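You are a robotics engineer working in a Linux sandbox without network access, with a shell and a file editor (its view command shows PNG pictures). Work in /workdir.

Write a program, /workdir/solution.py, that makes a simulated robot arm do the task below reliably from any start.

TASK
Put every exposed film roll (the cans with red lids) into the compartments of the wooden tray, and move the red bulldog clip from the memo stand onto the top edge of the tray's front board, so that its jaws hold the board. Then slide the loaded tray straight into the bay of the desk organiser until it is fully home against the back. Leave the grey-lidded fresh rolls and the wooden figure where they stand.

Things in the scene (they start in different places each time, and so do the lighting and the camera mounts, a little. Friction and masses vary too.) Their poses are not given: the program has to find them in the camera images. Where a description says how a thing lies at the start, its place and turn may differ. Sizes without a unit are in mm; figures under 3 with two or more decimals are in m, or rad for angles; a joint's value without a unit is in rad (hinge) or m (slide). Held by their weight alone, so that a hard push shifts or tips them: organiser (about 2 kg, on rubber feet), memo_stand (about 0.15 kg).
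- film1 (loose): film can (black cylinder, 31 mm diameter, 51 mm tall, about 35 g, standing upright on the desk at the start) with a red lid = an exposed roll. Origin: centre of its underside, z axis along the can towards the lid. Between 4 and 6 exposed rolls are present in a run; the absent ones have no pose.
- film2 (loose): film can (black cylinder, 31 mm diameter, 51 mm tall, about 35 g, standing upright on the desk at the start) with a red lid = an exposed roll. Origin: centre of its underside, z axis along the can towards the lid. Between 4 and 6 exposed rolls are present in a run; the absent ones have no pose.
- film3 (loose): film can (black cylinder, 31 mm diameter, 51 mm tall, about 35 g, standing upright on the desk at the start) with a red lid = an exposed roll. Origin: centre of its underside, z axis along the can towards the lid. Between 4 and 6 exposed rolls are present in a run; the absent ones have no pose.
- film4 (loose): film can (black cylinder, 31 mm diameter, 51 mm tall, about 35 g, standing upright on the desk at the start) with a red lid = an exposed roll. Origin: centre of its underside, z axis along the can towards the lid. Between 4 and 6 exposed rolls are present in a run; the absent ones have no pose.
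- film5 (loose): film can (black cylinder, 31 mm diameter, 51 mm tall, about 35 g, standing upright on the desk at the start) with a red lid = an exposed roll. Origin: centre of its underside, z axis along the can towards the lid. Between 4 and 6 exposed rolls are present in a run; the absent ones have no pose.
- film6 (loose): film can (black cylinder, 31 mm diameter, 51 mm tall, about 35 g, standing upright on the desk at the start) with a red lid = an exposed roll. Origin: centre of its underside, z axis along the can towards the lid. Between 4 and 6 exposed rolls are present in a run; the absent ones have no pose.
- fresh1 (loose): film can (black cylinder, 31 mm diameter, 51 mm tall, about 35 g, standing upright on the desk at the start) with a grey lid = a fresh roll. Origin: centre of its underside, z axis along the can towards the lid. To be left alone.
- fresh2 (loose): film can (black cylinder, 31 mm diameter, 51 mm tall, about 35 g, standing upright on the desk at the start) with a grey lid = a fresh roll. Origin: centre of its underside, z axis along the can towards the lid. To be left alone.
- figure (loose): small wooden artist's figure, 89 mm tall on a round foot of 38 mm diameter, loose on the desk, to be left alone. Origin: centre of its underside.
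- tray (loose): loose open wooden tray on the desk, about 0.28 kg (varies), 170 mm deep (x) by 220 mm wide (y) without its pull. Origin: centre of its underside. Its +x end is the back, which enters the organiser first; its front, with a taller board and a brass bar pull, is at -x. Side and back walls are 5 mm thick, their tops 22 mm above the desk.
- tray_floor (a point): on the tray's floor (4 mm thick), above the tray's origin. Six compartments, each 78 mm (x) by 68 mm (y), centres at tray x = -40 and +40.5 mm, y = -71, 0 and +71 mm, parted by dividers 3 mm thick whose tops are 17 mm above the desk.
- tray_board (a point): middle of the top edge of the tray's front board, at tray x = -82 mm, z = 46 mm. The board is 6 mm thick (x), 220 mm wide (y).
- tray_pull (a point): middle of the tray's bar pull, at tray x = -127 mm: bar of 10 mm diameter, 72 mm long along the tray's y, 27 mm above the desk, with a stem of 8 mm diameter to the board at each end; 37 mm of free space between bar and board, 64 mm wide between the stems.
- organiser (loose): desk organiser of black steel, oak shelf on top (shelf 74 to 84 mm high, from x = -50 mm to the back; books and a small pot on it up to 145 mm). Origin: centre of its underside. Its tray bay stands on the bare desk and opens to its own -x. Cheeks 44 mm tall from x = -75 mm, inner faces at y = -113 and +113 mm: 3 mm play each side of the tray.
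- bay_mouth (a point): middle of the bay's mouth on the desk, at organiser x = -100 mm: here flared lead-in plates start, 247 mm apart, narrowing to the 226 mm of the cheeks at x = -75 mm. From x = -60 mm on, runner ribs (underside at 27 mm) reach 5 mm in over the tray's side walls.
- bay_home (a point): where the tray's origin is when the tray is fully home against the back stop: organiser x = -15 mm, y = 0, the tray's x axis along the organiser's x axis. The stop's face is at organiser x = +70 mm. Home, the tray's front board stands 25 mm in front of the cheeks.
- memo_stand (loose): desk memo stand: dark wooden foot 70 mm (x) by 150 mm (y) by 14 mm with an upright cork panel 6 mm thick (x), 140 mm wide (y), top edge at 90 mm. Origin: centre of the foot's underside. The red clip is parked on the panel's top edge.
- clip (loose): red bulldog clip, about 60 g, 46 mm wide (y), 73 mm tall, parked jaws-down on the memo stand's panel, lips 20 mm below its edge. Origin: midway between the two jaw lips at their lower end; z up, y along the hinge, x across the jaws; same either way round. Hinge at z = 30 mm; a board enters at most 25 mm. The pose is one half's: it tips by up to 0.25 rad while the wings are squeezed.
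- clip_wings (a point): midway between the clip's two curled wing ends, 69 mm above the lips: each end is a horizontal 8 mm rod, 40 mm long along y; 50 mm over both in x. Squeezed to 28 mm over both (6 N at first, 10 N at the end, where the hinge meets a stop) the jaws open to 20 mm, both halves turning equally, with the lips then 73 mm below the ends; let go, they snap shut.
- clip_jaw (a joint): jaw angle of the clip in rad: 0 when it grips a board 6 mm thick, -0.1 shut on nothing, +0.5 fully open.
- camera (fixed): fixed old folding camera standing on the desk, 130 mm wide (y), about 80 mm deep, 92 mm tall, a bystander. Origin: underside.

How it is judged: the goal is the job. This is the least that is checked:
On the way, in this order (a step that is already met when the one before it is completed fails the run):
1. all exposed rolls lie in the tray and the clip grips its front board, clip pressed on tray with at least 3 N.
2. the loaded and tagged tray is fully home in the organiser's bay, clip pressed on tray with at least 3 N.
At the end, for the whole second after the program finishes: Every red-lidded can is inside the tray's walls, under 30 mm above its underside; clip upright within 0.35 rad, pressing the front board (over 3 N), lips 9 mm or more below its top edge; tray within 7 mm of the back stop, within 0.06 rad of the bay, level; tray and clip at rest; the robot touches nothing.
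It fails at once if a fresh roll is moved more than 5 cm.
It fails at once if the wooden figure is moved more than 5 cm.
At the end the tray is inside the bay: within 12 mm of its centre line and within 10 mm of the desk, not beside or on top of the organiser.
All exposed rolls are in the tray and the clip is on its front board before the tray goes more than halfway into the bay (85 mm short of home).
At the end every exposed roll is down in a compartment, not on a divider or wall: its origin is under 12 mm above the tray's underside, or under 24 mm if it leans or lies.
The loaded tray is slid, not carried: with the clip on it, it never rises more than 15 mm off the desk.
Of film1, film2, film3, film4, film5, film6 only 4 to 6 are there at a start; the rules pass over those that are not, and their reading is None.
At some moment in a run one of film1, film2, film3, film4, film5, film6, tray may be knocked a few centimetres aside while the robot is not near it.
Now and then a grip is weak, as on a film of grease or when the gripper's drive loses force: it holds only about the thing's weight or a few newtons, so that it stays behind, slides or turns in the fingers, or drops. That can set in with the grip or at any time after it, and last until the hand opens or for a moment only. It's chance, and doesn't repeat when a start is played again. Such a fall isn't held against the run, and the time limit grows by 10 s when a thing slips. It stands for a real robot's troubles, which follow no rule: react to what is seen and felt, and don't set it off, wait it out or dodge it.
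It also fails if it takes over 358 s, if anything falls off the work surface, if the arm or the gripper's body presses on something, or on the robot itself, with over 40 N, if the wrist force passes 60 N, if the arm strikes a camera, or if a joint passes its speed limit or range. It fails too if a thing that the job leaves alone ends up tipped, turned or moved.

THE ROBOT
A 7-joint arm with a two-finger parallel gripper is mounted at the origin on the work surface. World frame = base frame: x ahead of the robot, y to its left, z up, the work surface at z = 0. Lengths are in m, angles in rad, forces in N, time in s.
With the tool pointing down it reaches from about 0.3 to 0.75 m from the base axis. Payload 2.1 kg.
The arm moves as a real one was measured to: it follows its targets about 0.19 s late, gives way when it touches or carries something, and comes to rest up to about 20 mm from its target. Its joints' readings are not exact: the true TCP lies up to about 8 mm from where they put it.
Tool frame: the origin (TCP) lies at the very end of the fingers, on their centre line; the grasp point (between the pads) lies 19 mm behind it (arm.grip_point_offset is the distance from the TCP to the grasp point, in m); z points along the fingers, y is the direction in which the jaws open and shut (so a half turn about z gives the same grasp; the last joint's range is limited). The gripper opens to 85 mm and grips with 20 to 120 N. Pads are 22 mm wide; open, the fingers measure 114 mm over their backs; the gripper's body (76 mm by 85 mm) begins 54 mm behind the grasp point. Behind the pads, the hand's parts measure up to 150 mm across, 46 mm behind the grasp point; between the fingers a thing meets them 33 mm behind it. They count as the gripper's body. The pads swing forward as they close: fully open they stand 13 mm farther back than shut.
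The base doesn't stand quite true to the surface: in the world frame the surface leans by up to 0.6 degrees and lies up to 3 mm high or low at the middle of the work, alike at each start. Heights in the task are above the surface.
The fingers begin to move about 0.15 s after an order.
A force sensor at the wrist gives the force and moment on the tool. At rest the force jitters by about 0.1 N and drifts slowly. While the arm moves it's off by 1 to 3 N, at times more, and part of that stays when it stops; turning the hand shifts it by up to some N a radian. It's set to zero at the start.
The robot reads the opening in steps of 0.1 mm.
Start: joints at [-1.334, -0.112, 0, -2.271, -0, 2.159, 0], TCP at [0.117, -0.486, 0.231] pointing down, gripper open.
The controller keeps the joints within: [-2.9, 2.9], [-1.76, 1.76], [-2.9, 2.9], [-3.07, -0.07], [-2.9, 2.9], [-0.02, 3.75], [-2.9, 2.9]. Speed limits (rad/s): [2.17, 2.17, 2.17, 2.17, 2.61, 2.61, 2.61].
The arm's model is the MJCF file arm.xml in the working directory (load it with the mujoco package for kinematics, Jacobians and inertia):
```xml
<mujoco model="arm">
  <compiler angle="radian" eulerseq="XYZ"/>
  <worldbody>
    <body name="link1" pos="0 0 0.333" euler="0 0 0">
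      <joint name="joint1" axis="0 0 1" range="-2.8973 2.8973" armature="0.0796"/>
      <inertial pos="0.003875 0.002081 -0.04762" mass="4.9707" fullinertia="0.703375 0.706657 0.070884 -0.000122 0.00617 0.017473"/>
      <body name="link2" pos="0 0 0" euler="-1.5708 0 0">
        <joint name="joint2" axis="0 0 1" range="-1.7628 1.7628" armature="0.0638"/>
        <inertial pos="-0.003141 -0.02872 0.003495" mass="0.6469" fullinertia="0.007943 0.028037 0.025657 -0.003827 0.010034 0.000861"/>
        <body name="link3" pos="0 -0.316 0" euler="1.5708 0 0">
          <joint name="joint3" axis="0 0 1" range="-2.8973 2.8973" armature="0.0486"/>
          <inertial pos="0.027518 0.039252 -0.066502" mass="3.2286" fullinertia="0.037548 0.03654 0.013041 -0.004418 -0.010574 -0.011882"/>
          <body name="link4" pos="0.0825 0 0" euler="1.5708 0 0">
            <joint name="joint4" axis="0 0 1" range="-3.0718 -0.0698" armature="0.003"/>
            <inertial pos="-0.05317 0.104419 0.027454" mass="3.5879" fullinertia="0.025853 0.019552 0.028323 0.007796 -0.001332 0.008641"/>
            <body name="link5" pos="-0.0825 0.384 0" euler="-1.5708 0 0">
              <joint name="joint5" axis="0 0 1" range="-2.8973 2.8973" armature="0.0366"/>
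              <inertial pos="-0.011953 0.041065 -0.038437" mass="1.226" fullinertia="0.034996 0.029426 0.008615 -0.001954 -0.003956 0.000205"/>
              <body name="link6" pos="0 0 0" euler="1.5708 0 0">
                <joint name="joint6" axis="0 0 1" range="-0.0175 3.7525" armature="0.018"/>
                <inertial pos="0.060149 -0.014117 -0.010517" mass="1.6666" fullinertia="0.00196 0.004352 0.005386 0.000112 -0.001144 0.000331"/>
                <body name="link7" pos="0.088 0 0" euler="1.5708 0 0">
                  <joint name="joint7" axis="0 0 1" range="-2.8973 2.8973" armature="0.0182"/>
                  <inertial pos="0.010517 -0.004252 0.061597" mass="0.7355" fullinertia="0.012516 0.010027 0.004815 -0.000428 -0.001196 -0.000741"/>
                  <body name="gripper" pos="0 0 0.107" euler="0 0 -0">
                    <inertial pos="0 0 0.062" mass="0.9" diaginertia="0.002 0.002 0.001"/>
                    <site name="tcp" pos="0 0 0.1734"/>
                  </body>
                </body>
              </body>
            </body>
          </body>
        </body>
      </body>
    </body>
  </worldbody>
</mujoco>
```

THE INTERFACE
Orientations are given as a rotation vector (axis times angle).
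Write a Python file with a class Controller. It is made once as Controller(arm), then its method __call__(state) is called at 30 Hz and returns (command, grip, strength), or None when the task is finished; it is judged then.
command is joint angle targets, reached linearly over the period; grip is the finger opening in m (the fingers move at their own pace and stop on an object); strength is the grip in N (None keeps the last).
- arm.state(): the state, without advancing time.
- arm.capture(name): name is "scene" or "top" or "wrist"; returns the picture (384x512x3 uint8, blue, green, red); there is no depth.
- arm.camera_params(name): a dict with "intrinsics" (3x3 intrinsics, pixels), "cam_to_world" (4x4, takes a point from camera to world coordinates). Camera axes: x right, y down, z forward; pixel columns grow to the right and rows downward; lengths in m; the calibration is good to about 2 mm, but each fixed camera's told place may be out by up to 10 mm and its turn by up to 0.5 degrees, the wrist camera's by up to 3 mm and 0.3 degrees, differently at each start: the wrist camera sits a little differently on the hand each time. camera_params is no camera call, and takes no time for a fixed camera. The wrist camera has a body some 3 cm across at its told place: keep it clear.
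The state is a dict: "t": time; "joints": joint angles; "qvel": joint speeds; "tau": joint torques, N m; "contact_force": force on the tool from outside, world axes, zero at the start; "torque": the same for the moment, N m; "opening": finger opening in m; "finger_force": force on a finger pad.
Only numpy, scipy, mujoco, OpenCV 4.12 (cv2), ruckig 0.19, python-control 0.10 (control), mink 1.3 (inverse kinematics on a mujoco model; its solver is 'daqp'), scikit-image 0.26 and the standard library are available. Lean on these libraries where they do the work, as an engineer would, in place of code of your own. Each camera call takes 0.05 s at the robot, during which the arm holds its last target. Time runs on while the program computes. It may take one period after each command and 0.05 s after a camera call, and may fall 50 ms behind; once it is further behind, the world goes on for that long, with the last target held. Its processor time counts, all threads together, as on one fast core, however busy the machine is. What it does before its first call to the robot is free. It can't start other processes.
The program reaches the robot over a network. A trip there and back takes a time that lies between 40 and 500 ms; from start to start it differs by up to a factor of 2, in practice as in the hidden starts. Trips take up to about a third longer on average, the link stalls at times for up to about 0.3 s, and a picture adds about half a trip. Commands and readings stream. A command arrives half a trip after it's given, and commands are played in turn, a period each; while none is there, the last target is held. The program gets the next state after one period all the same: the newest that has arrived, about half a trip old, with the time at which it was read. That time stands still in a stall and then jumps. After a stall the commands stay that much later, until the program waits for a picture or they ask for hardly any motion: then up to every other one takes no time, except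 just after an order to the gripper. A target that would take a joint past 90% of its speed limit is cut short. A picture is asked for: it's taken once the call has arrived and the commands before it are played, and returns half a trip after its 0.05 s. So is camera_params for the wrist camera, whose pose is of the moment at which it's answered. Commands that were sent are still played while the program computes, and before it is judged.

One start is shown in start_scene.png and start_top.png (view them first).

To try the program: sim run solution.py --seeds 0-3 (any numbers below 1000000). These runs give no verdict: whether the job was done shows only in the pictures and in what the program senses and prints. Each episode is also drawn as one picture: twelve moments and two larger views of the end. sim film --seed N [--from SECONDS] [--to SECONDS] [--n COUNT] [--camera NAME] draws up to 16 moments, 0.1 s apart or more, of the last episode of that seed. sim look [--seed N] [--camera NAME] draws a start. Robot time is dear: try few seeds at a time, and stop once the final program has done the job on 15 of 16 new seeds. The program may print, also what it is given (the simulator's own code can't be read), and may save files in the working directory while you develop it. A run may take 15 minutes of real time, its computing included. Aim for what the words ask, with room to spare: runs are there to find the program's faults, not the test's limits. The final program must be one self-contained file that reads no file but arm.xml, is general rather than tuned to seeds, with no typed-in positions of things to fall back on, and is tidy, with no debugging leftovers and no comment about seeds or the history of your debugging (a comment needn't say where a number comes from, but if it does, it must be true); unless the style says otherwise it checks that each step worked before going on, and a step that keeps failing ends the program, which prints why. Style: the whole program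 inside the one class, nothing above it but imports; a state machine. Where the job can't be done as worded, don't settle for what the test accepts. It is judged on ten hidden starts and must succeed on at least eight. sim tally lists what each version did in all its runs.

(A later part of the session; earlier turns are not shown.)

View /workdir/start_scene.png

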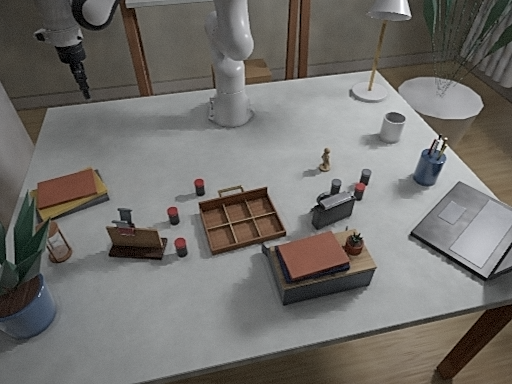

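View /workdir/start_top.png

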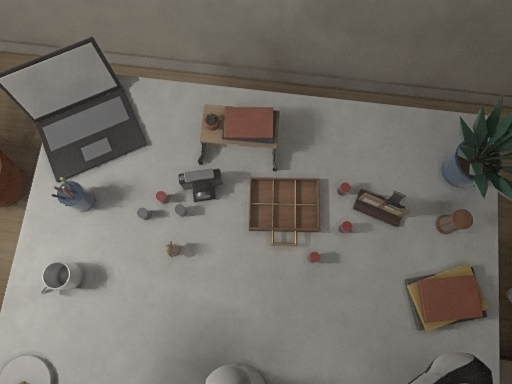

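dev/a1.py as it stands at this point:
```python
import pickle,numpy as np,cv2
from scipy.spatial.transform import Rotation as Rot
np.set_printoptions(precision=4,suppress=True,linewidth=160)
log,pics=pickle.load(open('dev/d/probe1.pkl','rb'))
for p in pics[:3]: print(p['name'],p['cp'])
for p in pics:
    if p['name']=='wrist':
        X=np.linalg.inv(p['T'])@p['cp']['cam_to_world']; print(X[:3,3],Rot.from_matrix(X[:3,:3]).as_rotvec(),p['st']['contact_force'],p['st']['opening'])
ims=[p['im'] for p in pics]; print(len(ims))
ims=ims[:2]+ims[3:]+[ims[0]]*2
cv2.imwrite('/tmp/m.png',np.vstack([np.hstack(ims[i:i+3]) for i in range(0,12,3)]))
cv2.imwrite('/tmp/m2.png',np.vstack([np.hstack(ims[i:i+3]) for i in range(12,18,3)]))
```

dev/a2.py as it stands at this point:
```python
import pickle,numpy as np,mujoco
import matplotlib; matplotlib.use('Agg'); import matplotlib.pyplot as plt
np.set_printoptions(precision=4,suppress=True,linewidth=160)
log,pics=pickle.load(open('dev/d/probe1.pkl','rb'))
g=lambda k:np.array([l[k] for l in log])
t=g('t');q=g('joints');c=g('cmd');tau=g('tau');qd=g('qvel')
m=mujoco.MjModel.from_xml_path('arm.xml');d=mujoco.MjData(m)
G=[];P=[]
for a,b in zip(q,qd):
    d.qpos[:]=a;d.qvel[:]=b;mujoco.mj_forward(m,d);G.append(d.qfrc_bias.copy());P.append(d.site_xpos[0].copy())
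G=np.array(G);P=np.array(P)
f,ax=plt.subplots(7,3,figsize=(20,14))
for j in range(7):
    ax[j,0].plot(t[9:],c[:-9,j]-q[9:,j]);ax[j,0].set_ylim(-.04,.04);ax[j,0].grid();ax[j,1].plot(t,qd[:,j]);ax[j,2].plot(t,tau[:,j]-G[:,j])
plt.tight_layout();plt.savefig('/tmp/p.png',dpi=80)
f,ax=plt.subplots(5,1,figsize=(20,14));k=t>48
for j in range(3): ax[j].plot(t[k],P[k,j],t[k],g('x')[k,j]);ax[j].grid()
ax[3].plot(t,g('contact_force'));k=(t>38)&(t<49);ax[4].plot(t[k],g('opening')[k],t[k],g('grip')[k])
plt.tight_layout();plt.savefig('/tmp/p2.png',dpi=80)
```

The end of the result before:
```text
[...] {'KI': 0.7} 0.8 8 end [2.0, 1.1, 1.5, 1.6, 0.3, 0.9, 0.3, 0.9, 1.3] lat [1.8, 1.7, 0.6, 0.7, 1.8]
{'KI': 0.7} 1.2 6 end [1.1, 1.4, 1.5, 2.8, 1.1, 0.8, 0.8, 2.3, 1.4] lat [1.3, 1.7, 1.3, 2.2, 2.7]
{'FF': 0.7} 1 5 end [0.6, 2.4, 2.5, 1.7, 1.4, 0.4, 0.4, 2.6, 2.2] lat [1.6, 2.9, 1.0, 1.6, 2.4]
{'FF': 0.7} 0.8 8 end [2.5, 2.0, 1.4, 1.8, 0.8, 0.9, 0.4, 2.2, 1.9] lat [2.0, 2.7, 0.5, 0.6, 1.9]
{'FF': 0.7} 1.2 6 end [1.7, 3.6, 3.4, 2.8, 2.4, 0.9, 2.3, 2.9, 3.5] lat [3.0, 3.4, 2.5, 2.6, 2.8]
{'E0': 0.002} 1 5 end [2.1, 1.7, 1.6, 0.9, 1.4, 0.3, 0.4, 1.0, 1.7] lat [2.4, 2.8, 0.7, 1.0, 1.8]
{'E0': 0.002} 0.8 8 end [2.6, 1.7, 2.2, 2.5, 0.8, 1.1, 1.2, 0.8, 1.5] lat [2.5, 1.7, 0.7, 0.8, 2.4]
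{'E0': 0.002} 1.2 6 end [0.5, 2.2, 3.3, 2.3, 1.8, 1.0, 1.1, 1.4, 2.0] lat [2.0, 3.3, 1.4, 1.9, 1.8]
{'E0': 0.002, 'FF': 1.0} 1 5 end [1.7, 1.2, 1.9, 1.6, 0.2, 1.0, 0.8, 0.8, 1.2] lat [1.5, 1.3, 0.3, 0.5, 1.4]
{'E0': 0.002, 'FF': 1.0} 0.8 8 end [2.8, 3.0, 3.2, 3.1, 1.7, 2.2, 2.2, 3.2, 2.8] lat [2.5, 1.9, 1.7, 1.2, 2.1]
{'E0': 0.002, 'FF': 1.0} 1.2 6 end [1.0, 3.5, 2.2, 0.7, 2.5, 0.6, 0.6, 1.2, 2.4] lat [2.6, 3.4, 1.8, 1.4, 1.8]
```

```bash
cd /workdir; sed -i 's/KI=1.5/KI=.8/; s/max()<.12/max()<.04/;s/FF=.85/FF=.9/;s/E0=.001/E0=.0015/' dev/servo.py; cat > dev/p2_tail.py <<'E'
import pickle
class Controller(Base):
    def snap(s,n):
        s.frozen=hasattr(s,'command')
        yield from s.wait(.2)
        im=s.arm.capture(n); cp=s.arm.camera_params(n); st=s.arm.state(); s.frozen=False
        s.pics.append(dict(name=n,im=im,cp=cp,st=st,T=s.fk(st['joints'])))
    def px(s,u,v,z):
        cp=s.pics[0]['cp'];T=cp['cam_to_world'];d=T[:3,:3]@np.linalg.solve(cp['intrinsics'],[u,v,1]);return T[:3,3]+d*(z-T[2,3])/d[2]
    def run(s):
        s.pics=[]
        yield from s.snap('top'); s.grip=0; yield from s.wait(1.3); yield from s.snap('wrist'); s.grip=.085
        c=s.px(375,170,.13); o=s.px(260,150,.03); t=s.px(255,195,.02); print(c,o,t)
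        yaw=-.55-np.pi/2
        G=[(.48,-.33,.3,-1.57),(c[0],c[1],.24,yaw),(c[0]-.07*.52,c[1]-.07*.85,.24,yaw),(c[0],c[1],.175,yaw),(c[0],c[1],.24,yaw),(t[0],t[1]-.07,.2,-1.57),(t[0]+.07,t[1],.2,0),(o[0]+.03,o[1],.25,0),(o[0]+.06,o[1],.22,0),(.58,.33,.3,0),(.4,.1,.2,0),(.4,.1,.04,0),(.4,.1,.2,0),(t[0]-.08,t[1]-.06,.16,-1.57),(t[0]-.08,t[1]+.06,.16,1.57)]
        for g in G:
            yield from s.move(g); yield from s.wait(1.); print(np.round((s.pose()-s.ref)*1e3,1),np.round(s.trim,2)); yield from s.snap('wrist')
        pickle.dump((s.log,s.pics),open('dev/d/probe2.pkl','wb'))
E
cat dev/servo.py dev/p2_tail.py > dev/probe2.py; sim run dev/probe2.py --seeds 0; python -c "
import pickle,cv2,numpy as np
log,pics=pickle.load(open('dev/d/probe2.pkl','rb'))
ims=[p['im'] for p in pics[1:]]
cv2.imwrite('/tmp/m.png',np.vstack([np.hstack(ims[i:i+4]) for i in range(0,16,4)]))
import matplotlib; matplotlib.use('Agg'); import matplotlib.pyplot as plt
g=lambda k:np.array([l[k] for l in log])
f,ax=plt.subplots(5,1,figsize=(20,12))
for j in range(4): ax[j].plot(g('t')[8:],g('p')[8:,j]-g('x')[:-8,j]);ax[j].grid();ax[j].set_ylim((-.01,.01) if j<3 else (-.05,.05))
ax[4].plot(g('t'),g('R')[:,:2,2]);ax[4].grid()
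plt.tight_layout();plt.savefig('/tmp/p.png',dpi=80)
"
```

View /tmp/m.png

View /tmp/p.png

```text
seed 0: ran (49.7 s, 0.05 s of it while the program computed)
  peaks (forces smoothed over 0.04 s; joint_speed as a share of its limit): {'wrist_N': 3.3, 'joint_speed': 0.63}
  printed:
    [ 0.61074961 -0.34801019  0.13      ] [ 0.71584624 -0.02015865  0.03      ] [ 5.72076178e-01 -5.64538300e-04  2.00000000e-02]
    [ 0.4 -0.4 -0.9 -2.2] [-0.1  -0.52 -0.05  0.11 -0.02 -0.02 -0.02]
    [ 1.1 -1.2 -1.4  0.8] [-0.14 -0.8  -0.03  0.21 -0.01 -0.02  0.02]
    [ 0.5  0.1 -0.6  1.4] [ 0.03 -0.8   0.05  0.25  0.02 -0.02  0.02]
    [-0.  -0.3 -1.4 -3.3] [-0.06 -0.8   0.03  0.48 -0.01  0.1  -0.03]
    [-0.3  0.2  1.2 -1.2] [-0.12 -0.5   0.12  0.27 -0.01  0.1  -0.07]
    [ 0.9 -1.  -0.5  0.1] [-0.24 -0.67  0.07  0.09 -0.02  0.15 -0.1 ]
    [-0.2 -0.2  0.6 -1.6] [-0.15 -0.51  0.14  0.1  -0.02  0.01 -0.1 ]
    [ 0.6 -0.6 -1.4  1.3] [ 0.05 -0.72  0.26  0.35 -0.   -0.07 -0.09]
    [ 1.5 -0.2 -0.7  2.8] [ 0.1  -0.8   0.27  0.35  0.01 -0.1  -0.04]
    [ 0.3  0.1  0.5 -2.5] [-0.11 -0.68  0.09  0.08 -0.02 -0.13  0.02]
    [-1.9 -0.9  2.3 -1.1] [ 0.11 -0.42  0.28  0.16 -0.04  0.04 -0.03]
    [ 2.   0.2  1.2 -0.6] [ 0.18 -0.33  0.33 -0.07 -0.05 -0.03 -0.04]
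    [-1.7 -0.7  0.6 -0.7] [ 0.26 -0.01  0.38 -0.12 -0.06 -0.   -0.05]
    [ 0.1 -0.2 -1.   1.9] [ 0.29 -0.23  0.39  0.01 -0.03  0.09  0.  ]
    [-0.5  1.   0.2 -1.1] [ 0.09 -0.18  0.26  0.1  -0.06  0.09 -0.06]
seed 0 drawn, picture: /workdir/pics/film_2_0.png
1 run
```

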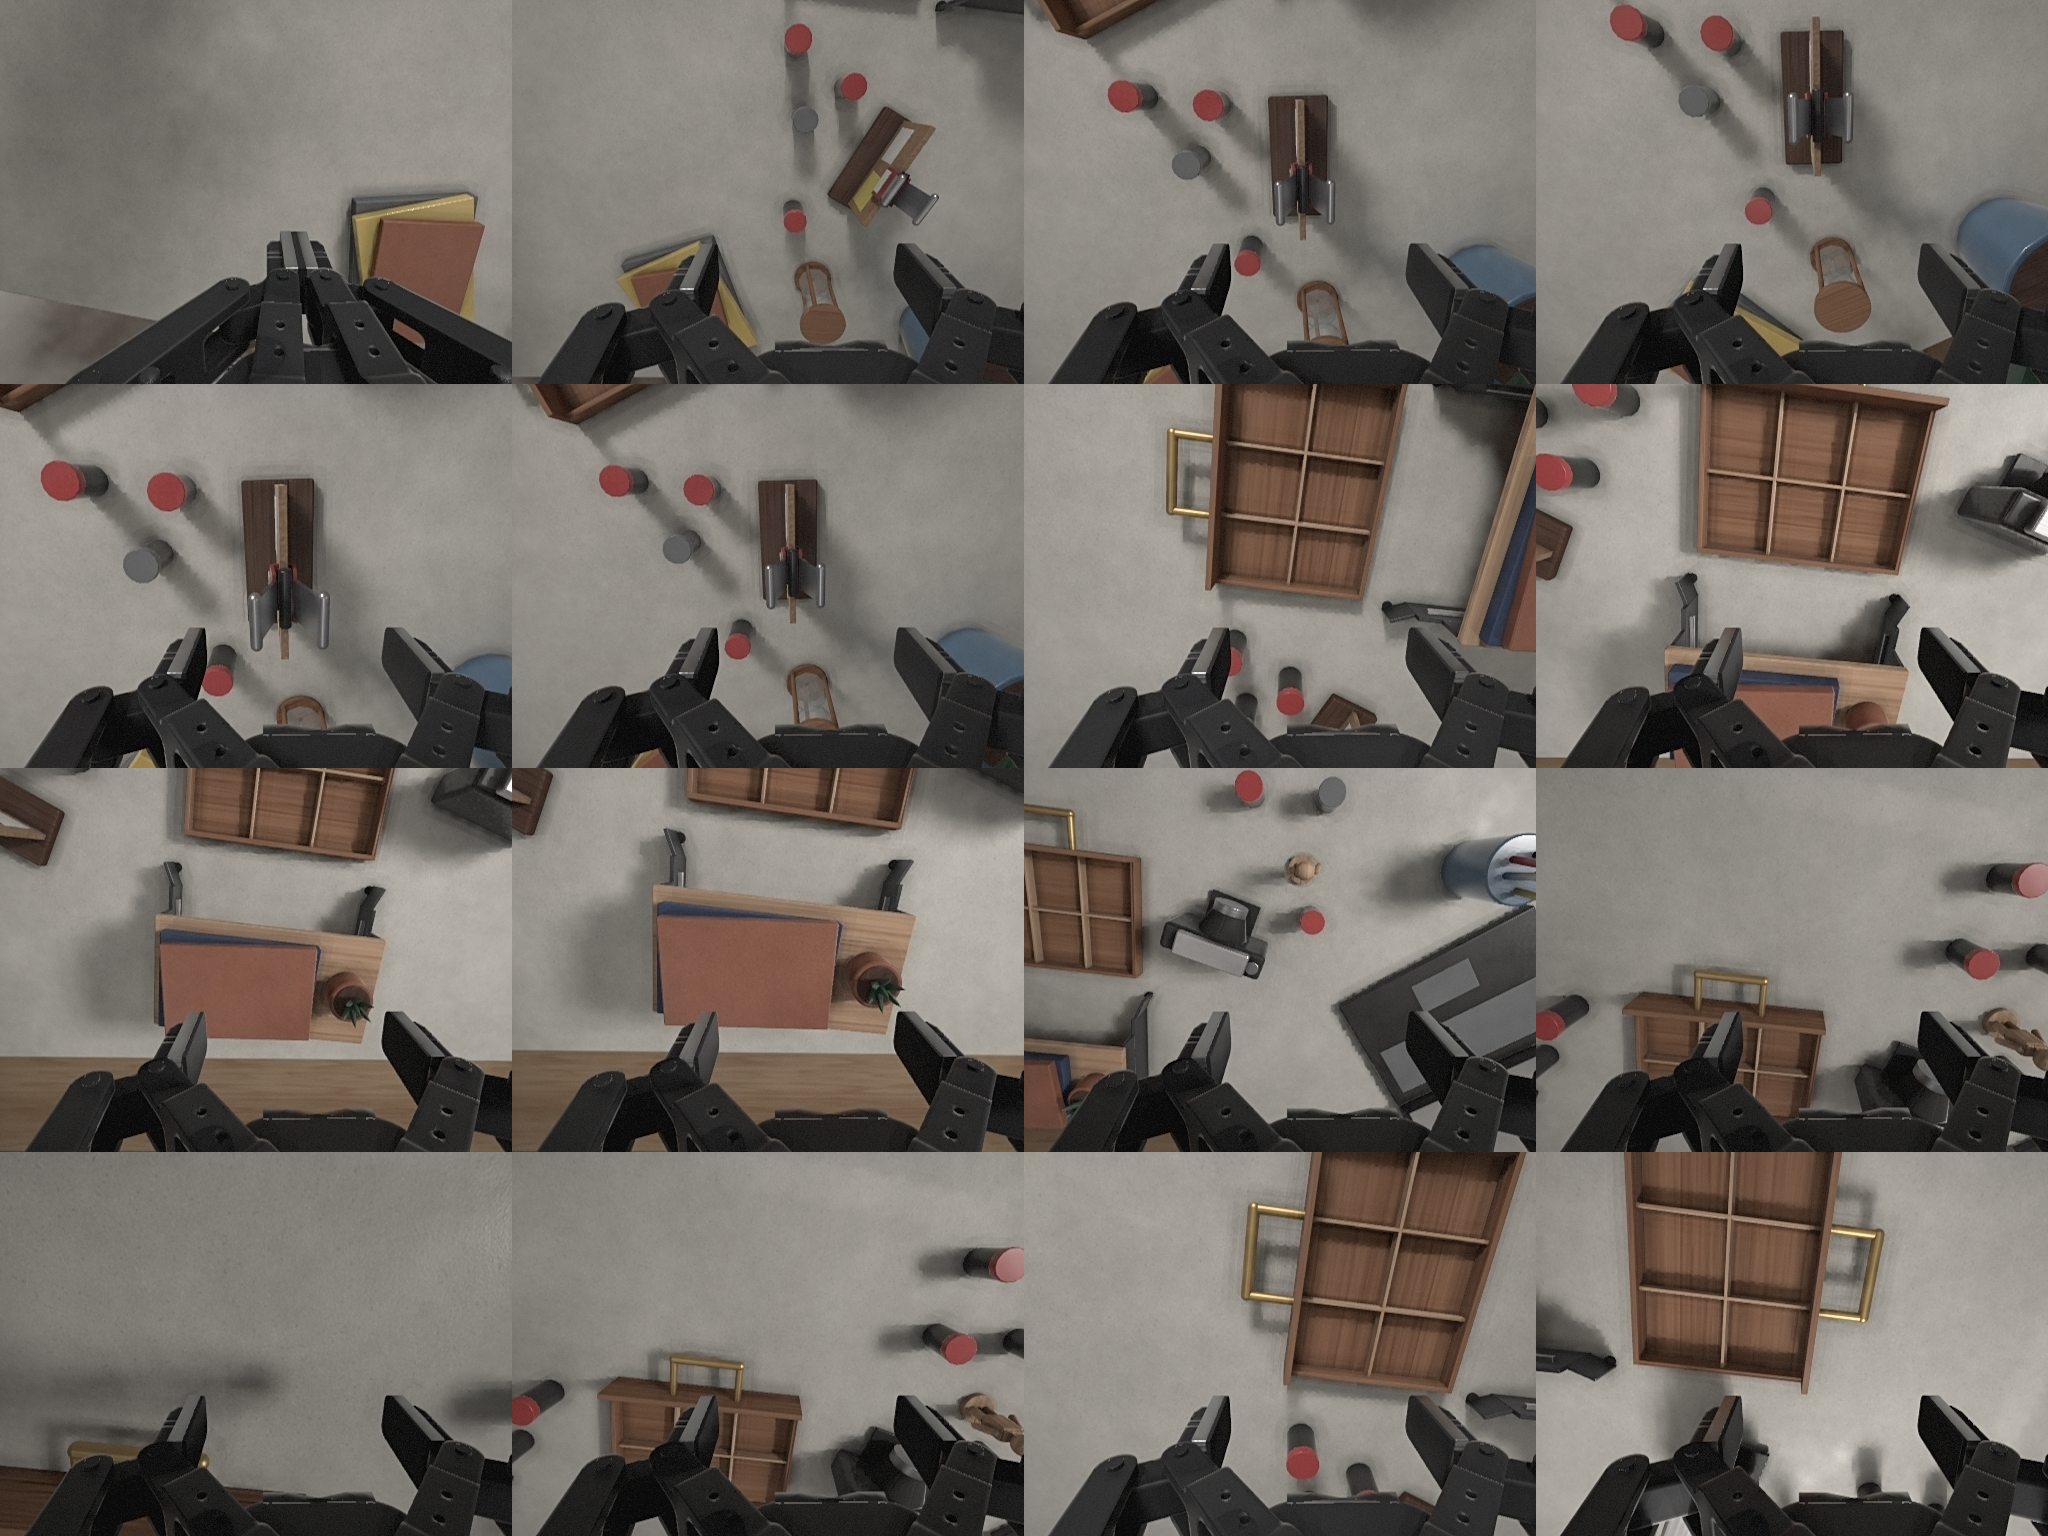

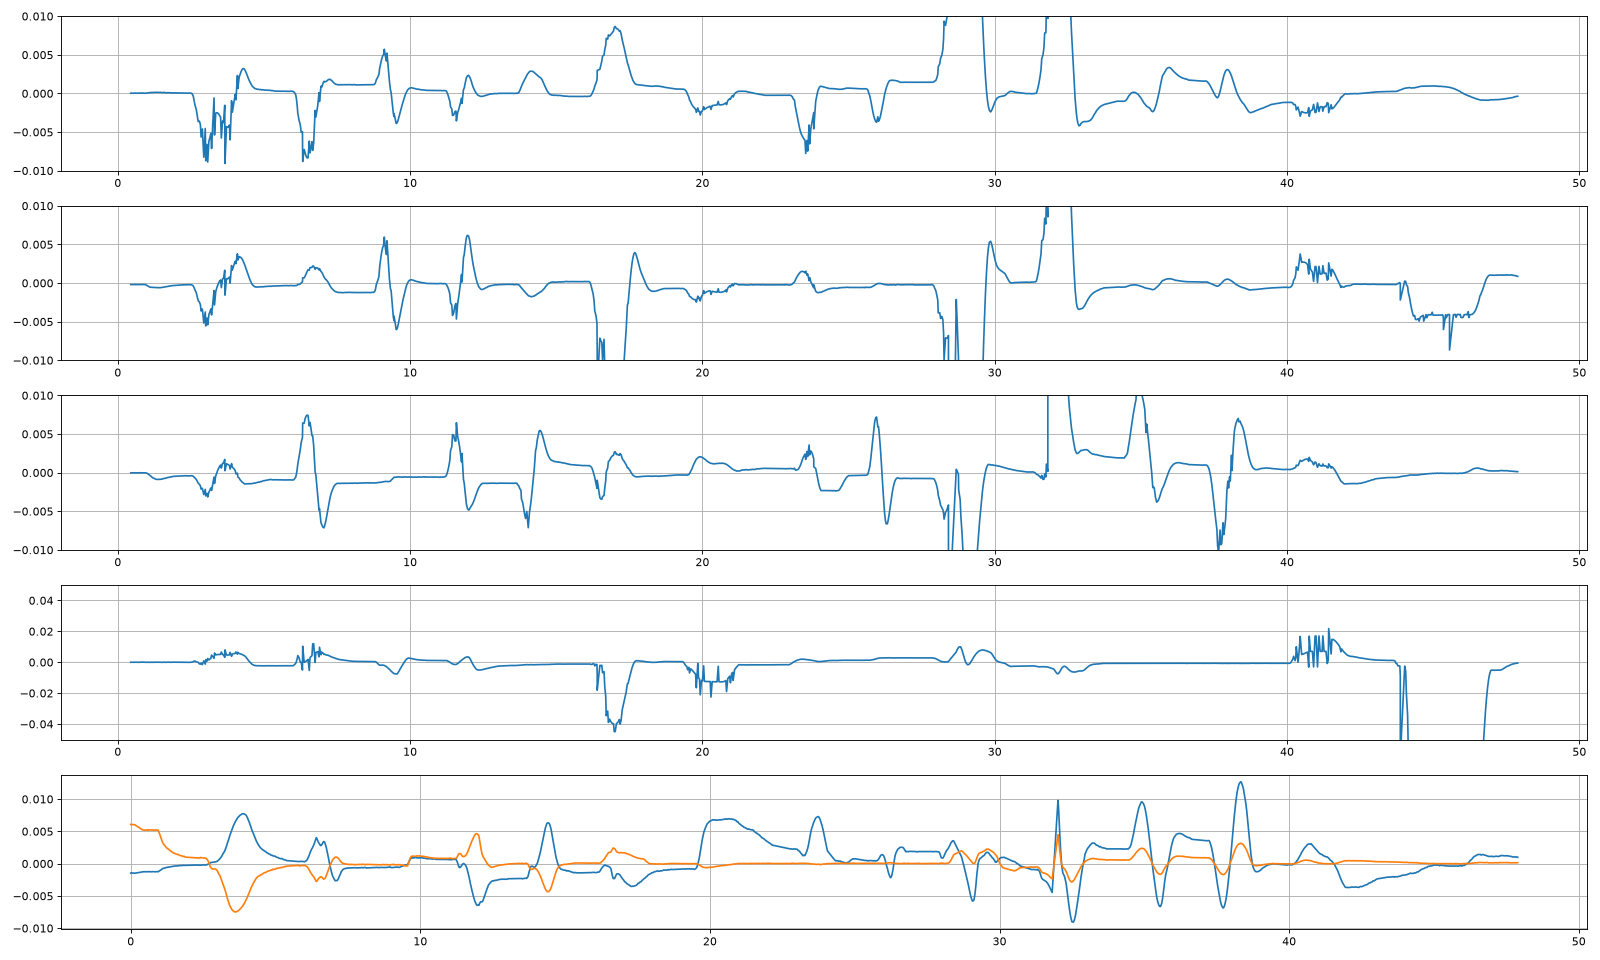

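```bash
cd /workdir; cat > dev/c2.py <<'E'
import pickle,numpy as np,cv2
import matplotlib; matplotlib.use('Agg'); import matplotlib.pyplot as plt
log,pics=pickle.load(open('dev/d/probe2.pkl','rb'))
def rect(p,z,c,h,res=.0005):
    T=np.linalg.inv(p['cp']['cam_to_world']);K=p['cp']['intrinsics']
    xs=c[0]+np.arange(-h,h,res);ys=c[1]+np.arange(-h,h,res);X,Y=np.meshgrid(xs,ys)
    P=np.stack([X,Y,X*0+z],-1)@T[:3,:3].T+T[:3,3];u=P@K.T;u=(u[...,:2]/u[...,2:]).astype(np.float32)
    return cv2.remap(p['im'],u,None,cv2.INTER_CUBIC)[...,::-1],[xs[0],xs[-1],ys[0],ys[-1]]
f,ax=plt.subplots(2,3,figsize=(21,14));ax=ax.ravel()
for a,(i,z,c,h) in zip(ax,[(9,.084,(.77,-.02),.15),(10,.084,(.77,-.02),.15),(9,.044,(.77,-.02),.15),(5,.135,(.61,-.34),.06),(5,.09,(.62,-.32),.1),(11,0,(.58,.27),.15)]):
    im,e=rect(pics[i],z,c,h);a.imshow(np.uint8(np.clip(im*1.3,0,255)),extent=e,origin='lower');a.grid(alpha=.3)
plt.tight_layout();plt.savefig('/tmp/p.png',dpi=85)
p=pics[1];X=np.linalg.inv(p['cp']['cam_to_world'])@p['T'];K=p['cp']['intrinsics']
for P in [(-.011,0,0),(-.011,0,-.0375),(-.011,.0075,0),(-.011,-.0075,0)]:
    u=K@(X@np.r_[P,1])[:3];print(P,u[:2]/u[2])
print(p['im'][228:274:2,278:312].mean(2).astype(int).tolist().__repr__().replace('], [','\n'))
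E
python dev/c2.py
```

View /tmp/p.png

```text
(-0.011, 0, 0) [287.65608221 225.58540719]
(-0.011, 0, -0.0375) [294.94401808 265.73058487]
(-0.011, 0.0075, 0) [272.96973059 225.5828563 ]
(-0.011, -0.0075, 0) [302.34234701 225.58795807]
[[140, 142, 143, 144, 145, 144, 143, 145, 145, 145, 143, 145, 140, 146, 144, 143, 144, 147, 145, 140, 144, 141, 146, 146, 145, 147, 143, 142, 144, 143, 145, 146, 145, 145
141, 141, 133, 135, 136, 136, 136, 136, 136, 138, 133, 134, 137, 144, 144, 138, 138, 139, 144, 147, 146, 148, 146, 144, 145, 142, 145, 143, 144, 148, 145, 146, 144, 144
145, 134, 99, 106, 104, 106, 105, 107, 104, 101, 102, 97, 97, 39, 36, 36, 37, 37, 41, 63, 73, 79, 85, 91, 93, 102, 103, 104, 106, 140, 146, 142, 144, 144
144, 134, 79, 104, 110, 110, 108, 108, 106, 105, 105, 105, 106, 67, 38, 48, 46, 44, 42, 60, 82, 86, 91, 96, 101, 104, 105, 108, 105, 117, 146, 146, 145, 144
144, 136, 70, 102, 109, 106, 108, 106, 108, 103, 103, 101, 100, 94, 46, 45, 51, 49, 47, 47, 77, 86, 94, 96, 101, 107, 104, 109, 107, 110, 138, 146, 147, 143
148, 129, 72, 99, 108, 107, 108, 107, 106, 102, 105, 102, 102, 101, 54, 47, 49, 46, 44, 44, 64, 82, 91, 98, 104, 103, 109, 108, 110, 105, 114, 147, 149, 148
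130, 103, 75, 85, 108, 109, 110, 105, 108, 106, 104, 103, 101, 97, 77, 46, 45, 48, 42, 42, 47, 80, 88, 93, 96, 103, 109, 107, 110, 110, 113, 125, 117, 123
36, 28, 42, 76, 108, 108, 109, 107, 106, 107, 105, 105, 103, 97, 97, 45, 48, 51, 43, 46, 43, 60, 87, 92, 98, 100, 105, 109, 111, 112, 116, 116, 63, 30
40, 30, 36, 37, 108, 111, 106, 108, 104, 107, 107, 104, 104, 101, 102, 67, 46, 44, 45, 44, 46, 45, 79, 91, 95, 101, 103, 105, 107, 112, 112, 117, 113, 38
37, 34, 28, 28, 98, 112, 111, 109, 106, 104, 105, 103, 104, 100, 102, 92, 47, 44, 52, 44, 45, 47, 58, 84, 94, 98, 101, 105, 110, 110, 115, 117, 120, 97
41, 34, 34, 27, 79, 112, 111, 108, 109, 105, 105, 106, 104, 103, 100, 100, 62, 45, 46, 51, 47, 46, 47, 78, 91, 94, 101, 104, 107, 110, 112, 116, 119, 124
56, 35, 30, 22, 64, 108, 109, 109, 108, 106, 105, 104, 105, 102, 101, 98, 88, 48, 41, 51, 44, 46, 44, 57, 87, 96, 98, 102, 106, 107, 110, 111, 115, 116
73, 60, 31, 32, 21, 111, 111, 108, 107, 107, 108, 108, 106, 109, 104, 99, 104, 46, 45, 46, 44, 45, 44, 44, 84, 90, 95, 97, 105, 106, 111, 111, 113, 117
48, 40, 31, 15, 20, 98, 111, 110, 109, 106, 108, 106, 107, 107, 106, 103, 101, 80, 45, 45, 46, 42, 43, 43, 60, 85, 93, 98, 104, 105, 107, 111, 108, 111
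73, 67, 58, 50, 29, 81, 110, 111, 108, 108, 109, 107, 109, 106, 104, 105, 100, 100, 46, 46, 45, 50, 44, 47, 47, 80, 91, 99, 98, 104, 105, 109, 112, 112
51, 46, 34, 41, 29, 58, 109, 109, 109, 108, 106, 105, 108, 109, 106, 104, 100, 101, 62, 41, 45, 47, 44, 47, 39, 52, 85, 91, 100, 100, 105, 108, 109, 113
37, 39, 37, 28, 26, 32, 108, 110, 107, 107, 106, 106, 106, 107, 105, 105, 101, 97, 88, 41, 42, 50, 46, 47, 42, 45, 77, 90, 96, 102, 106, 105, 105, 110
41, 44, 35, 26, 26, 28, 100, 110, 108, 106, 103, 103, 106, 106, 106, 105, 102, 101, 100, 45, 39, 44, 53, 44, 46, 44, 49, 88, 91, 99, 102, 104, 106, 105
41, 38, 31, 26, 21, 32, 78, 105, 104, 102, 104, 101, 104, 102, 102, 103, 102, 98, 96, 76, 45, 46, 50, 42, 46, 42, 44, 74, 87, 94, 97, 99, 102, 102
39, 41, 29, 20, 18, 30, 48, 100, 100, 94, 95, 96, 96, 95, 103, 98, 97, 96, 94, 94, 42, 40, 49, 51, 45, 43, 44, 48, 86, 91, 94, 99, 101, 101
64, 70, 65, 62, 64, 61, 64, 93, 161, 164, 151, 154, 163, 178, 178, 186, 178, 174, 180, 181, 60, 32, 37, 42, 35, 33, 34, 32, 119, 150, 154, 152, 153, 159
42, 41, 41, 66, 45, 39, 33, 38, 33, 76, 34, 58, 65, 72, 75, 74, 61, 52, 56, 57, 23, 23, 19, 26, 19, 22, 14, 16, 16, 60, 55, 49, 54, 54
44, 39, 42, 43, 41, 45, 45, 41, 41, 38, 38, 46, 40, 38, 38, 43, 64, 75, 75, 48, 17, 20, 20, 29, 26, 28, 25, 27, 19, 61, 65, 58, 63, 72]]
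```

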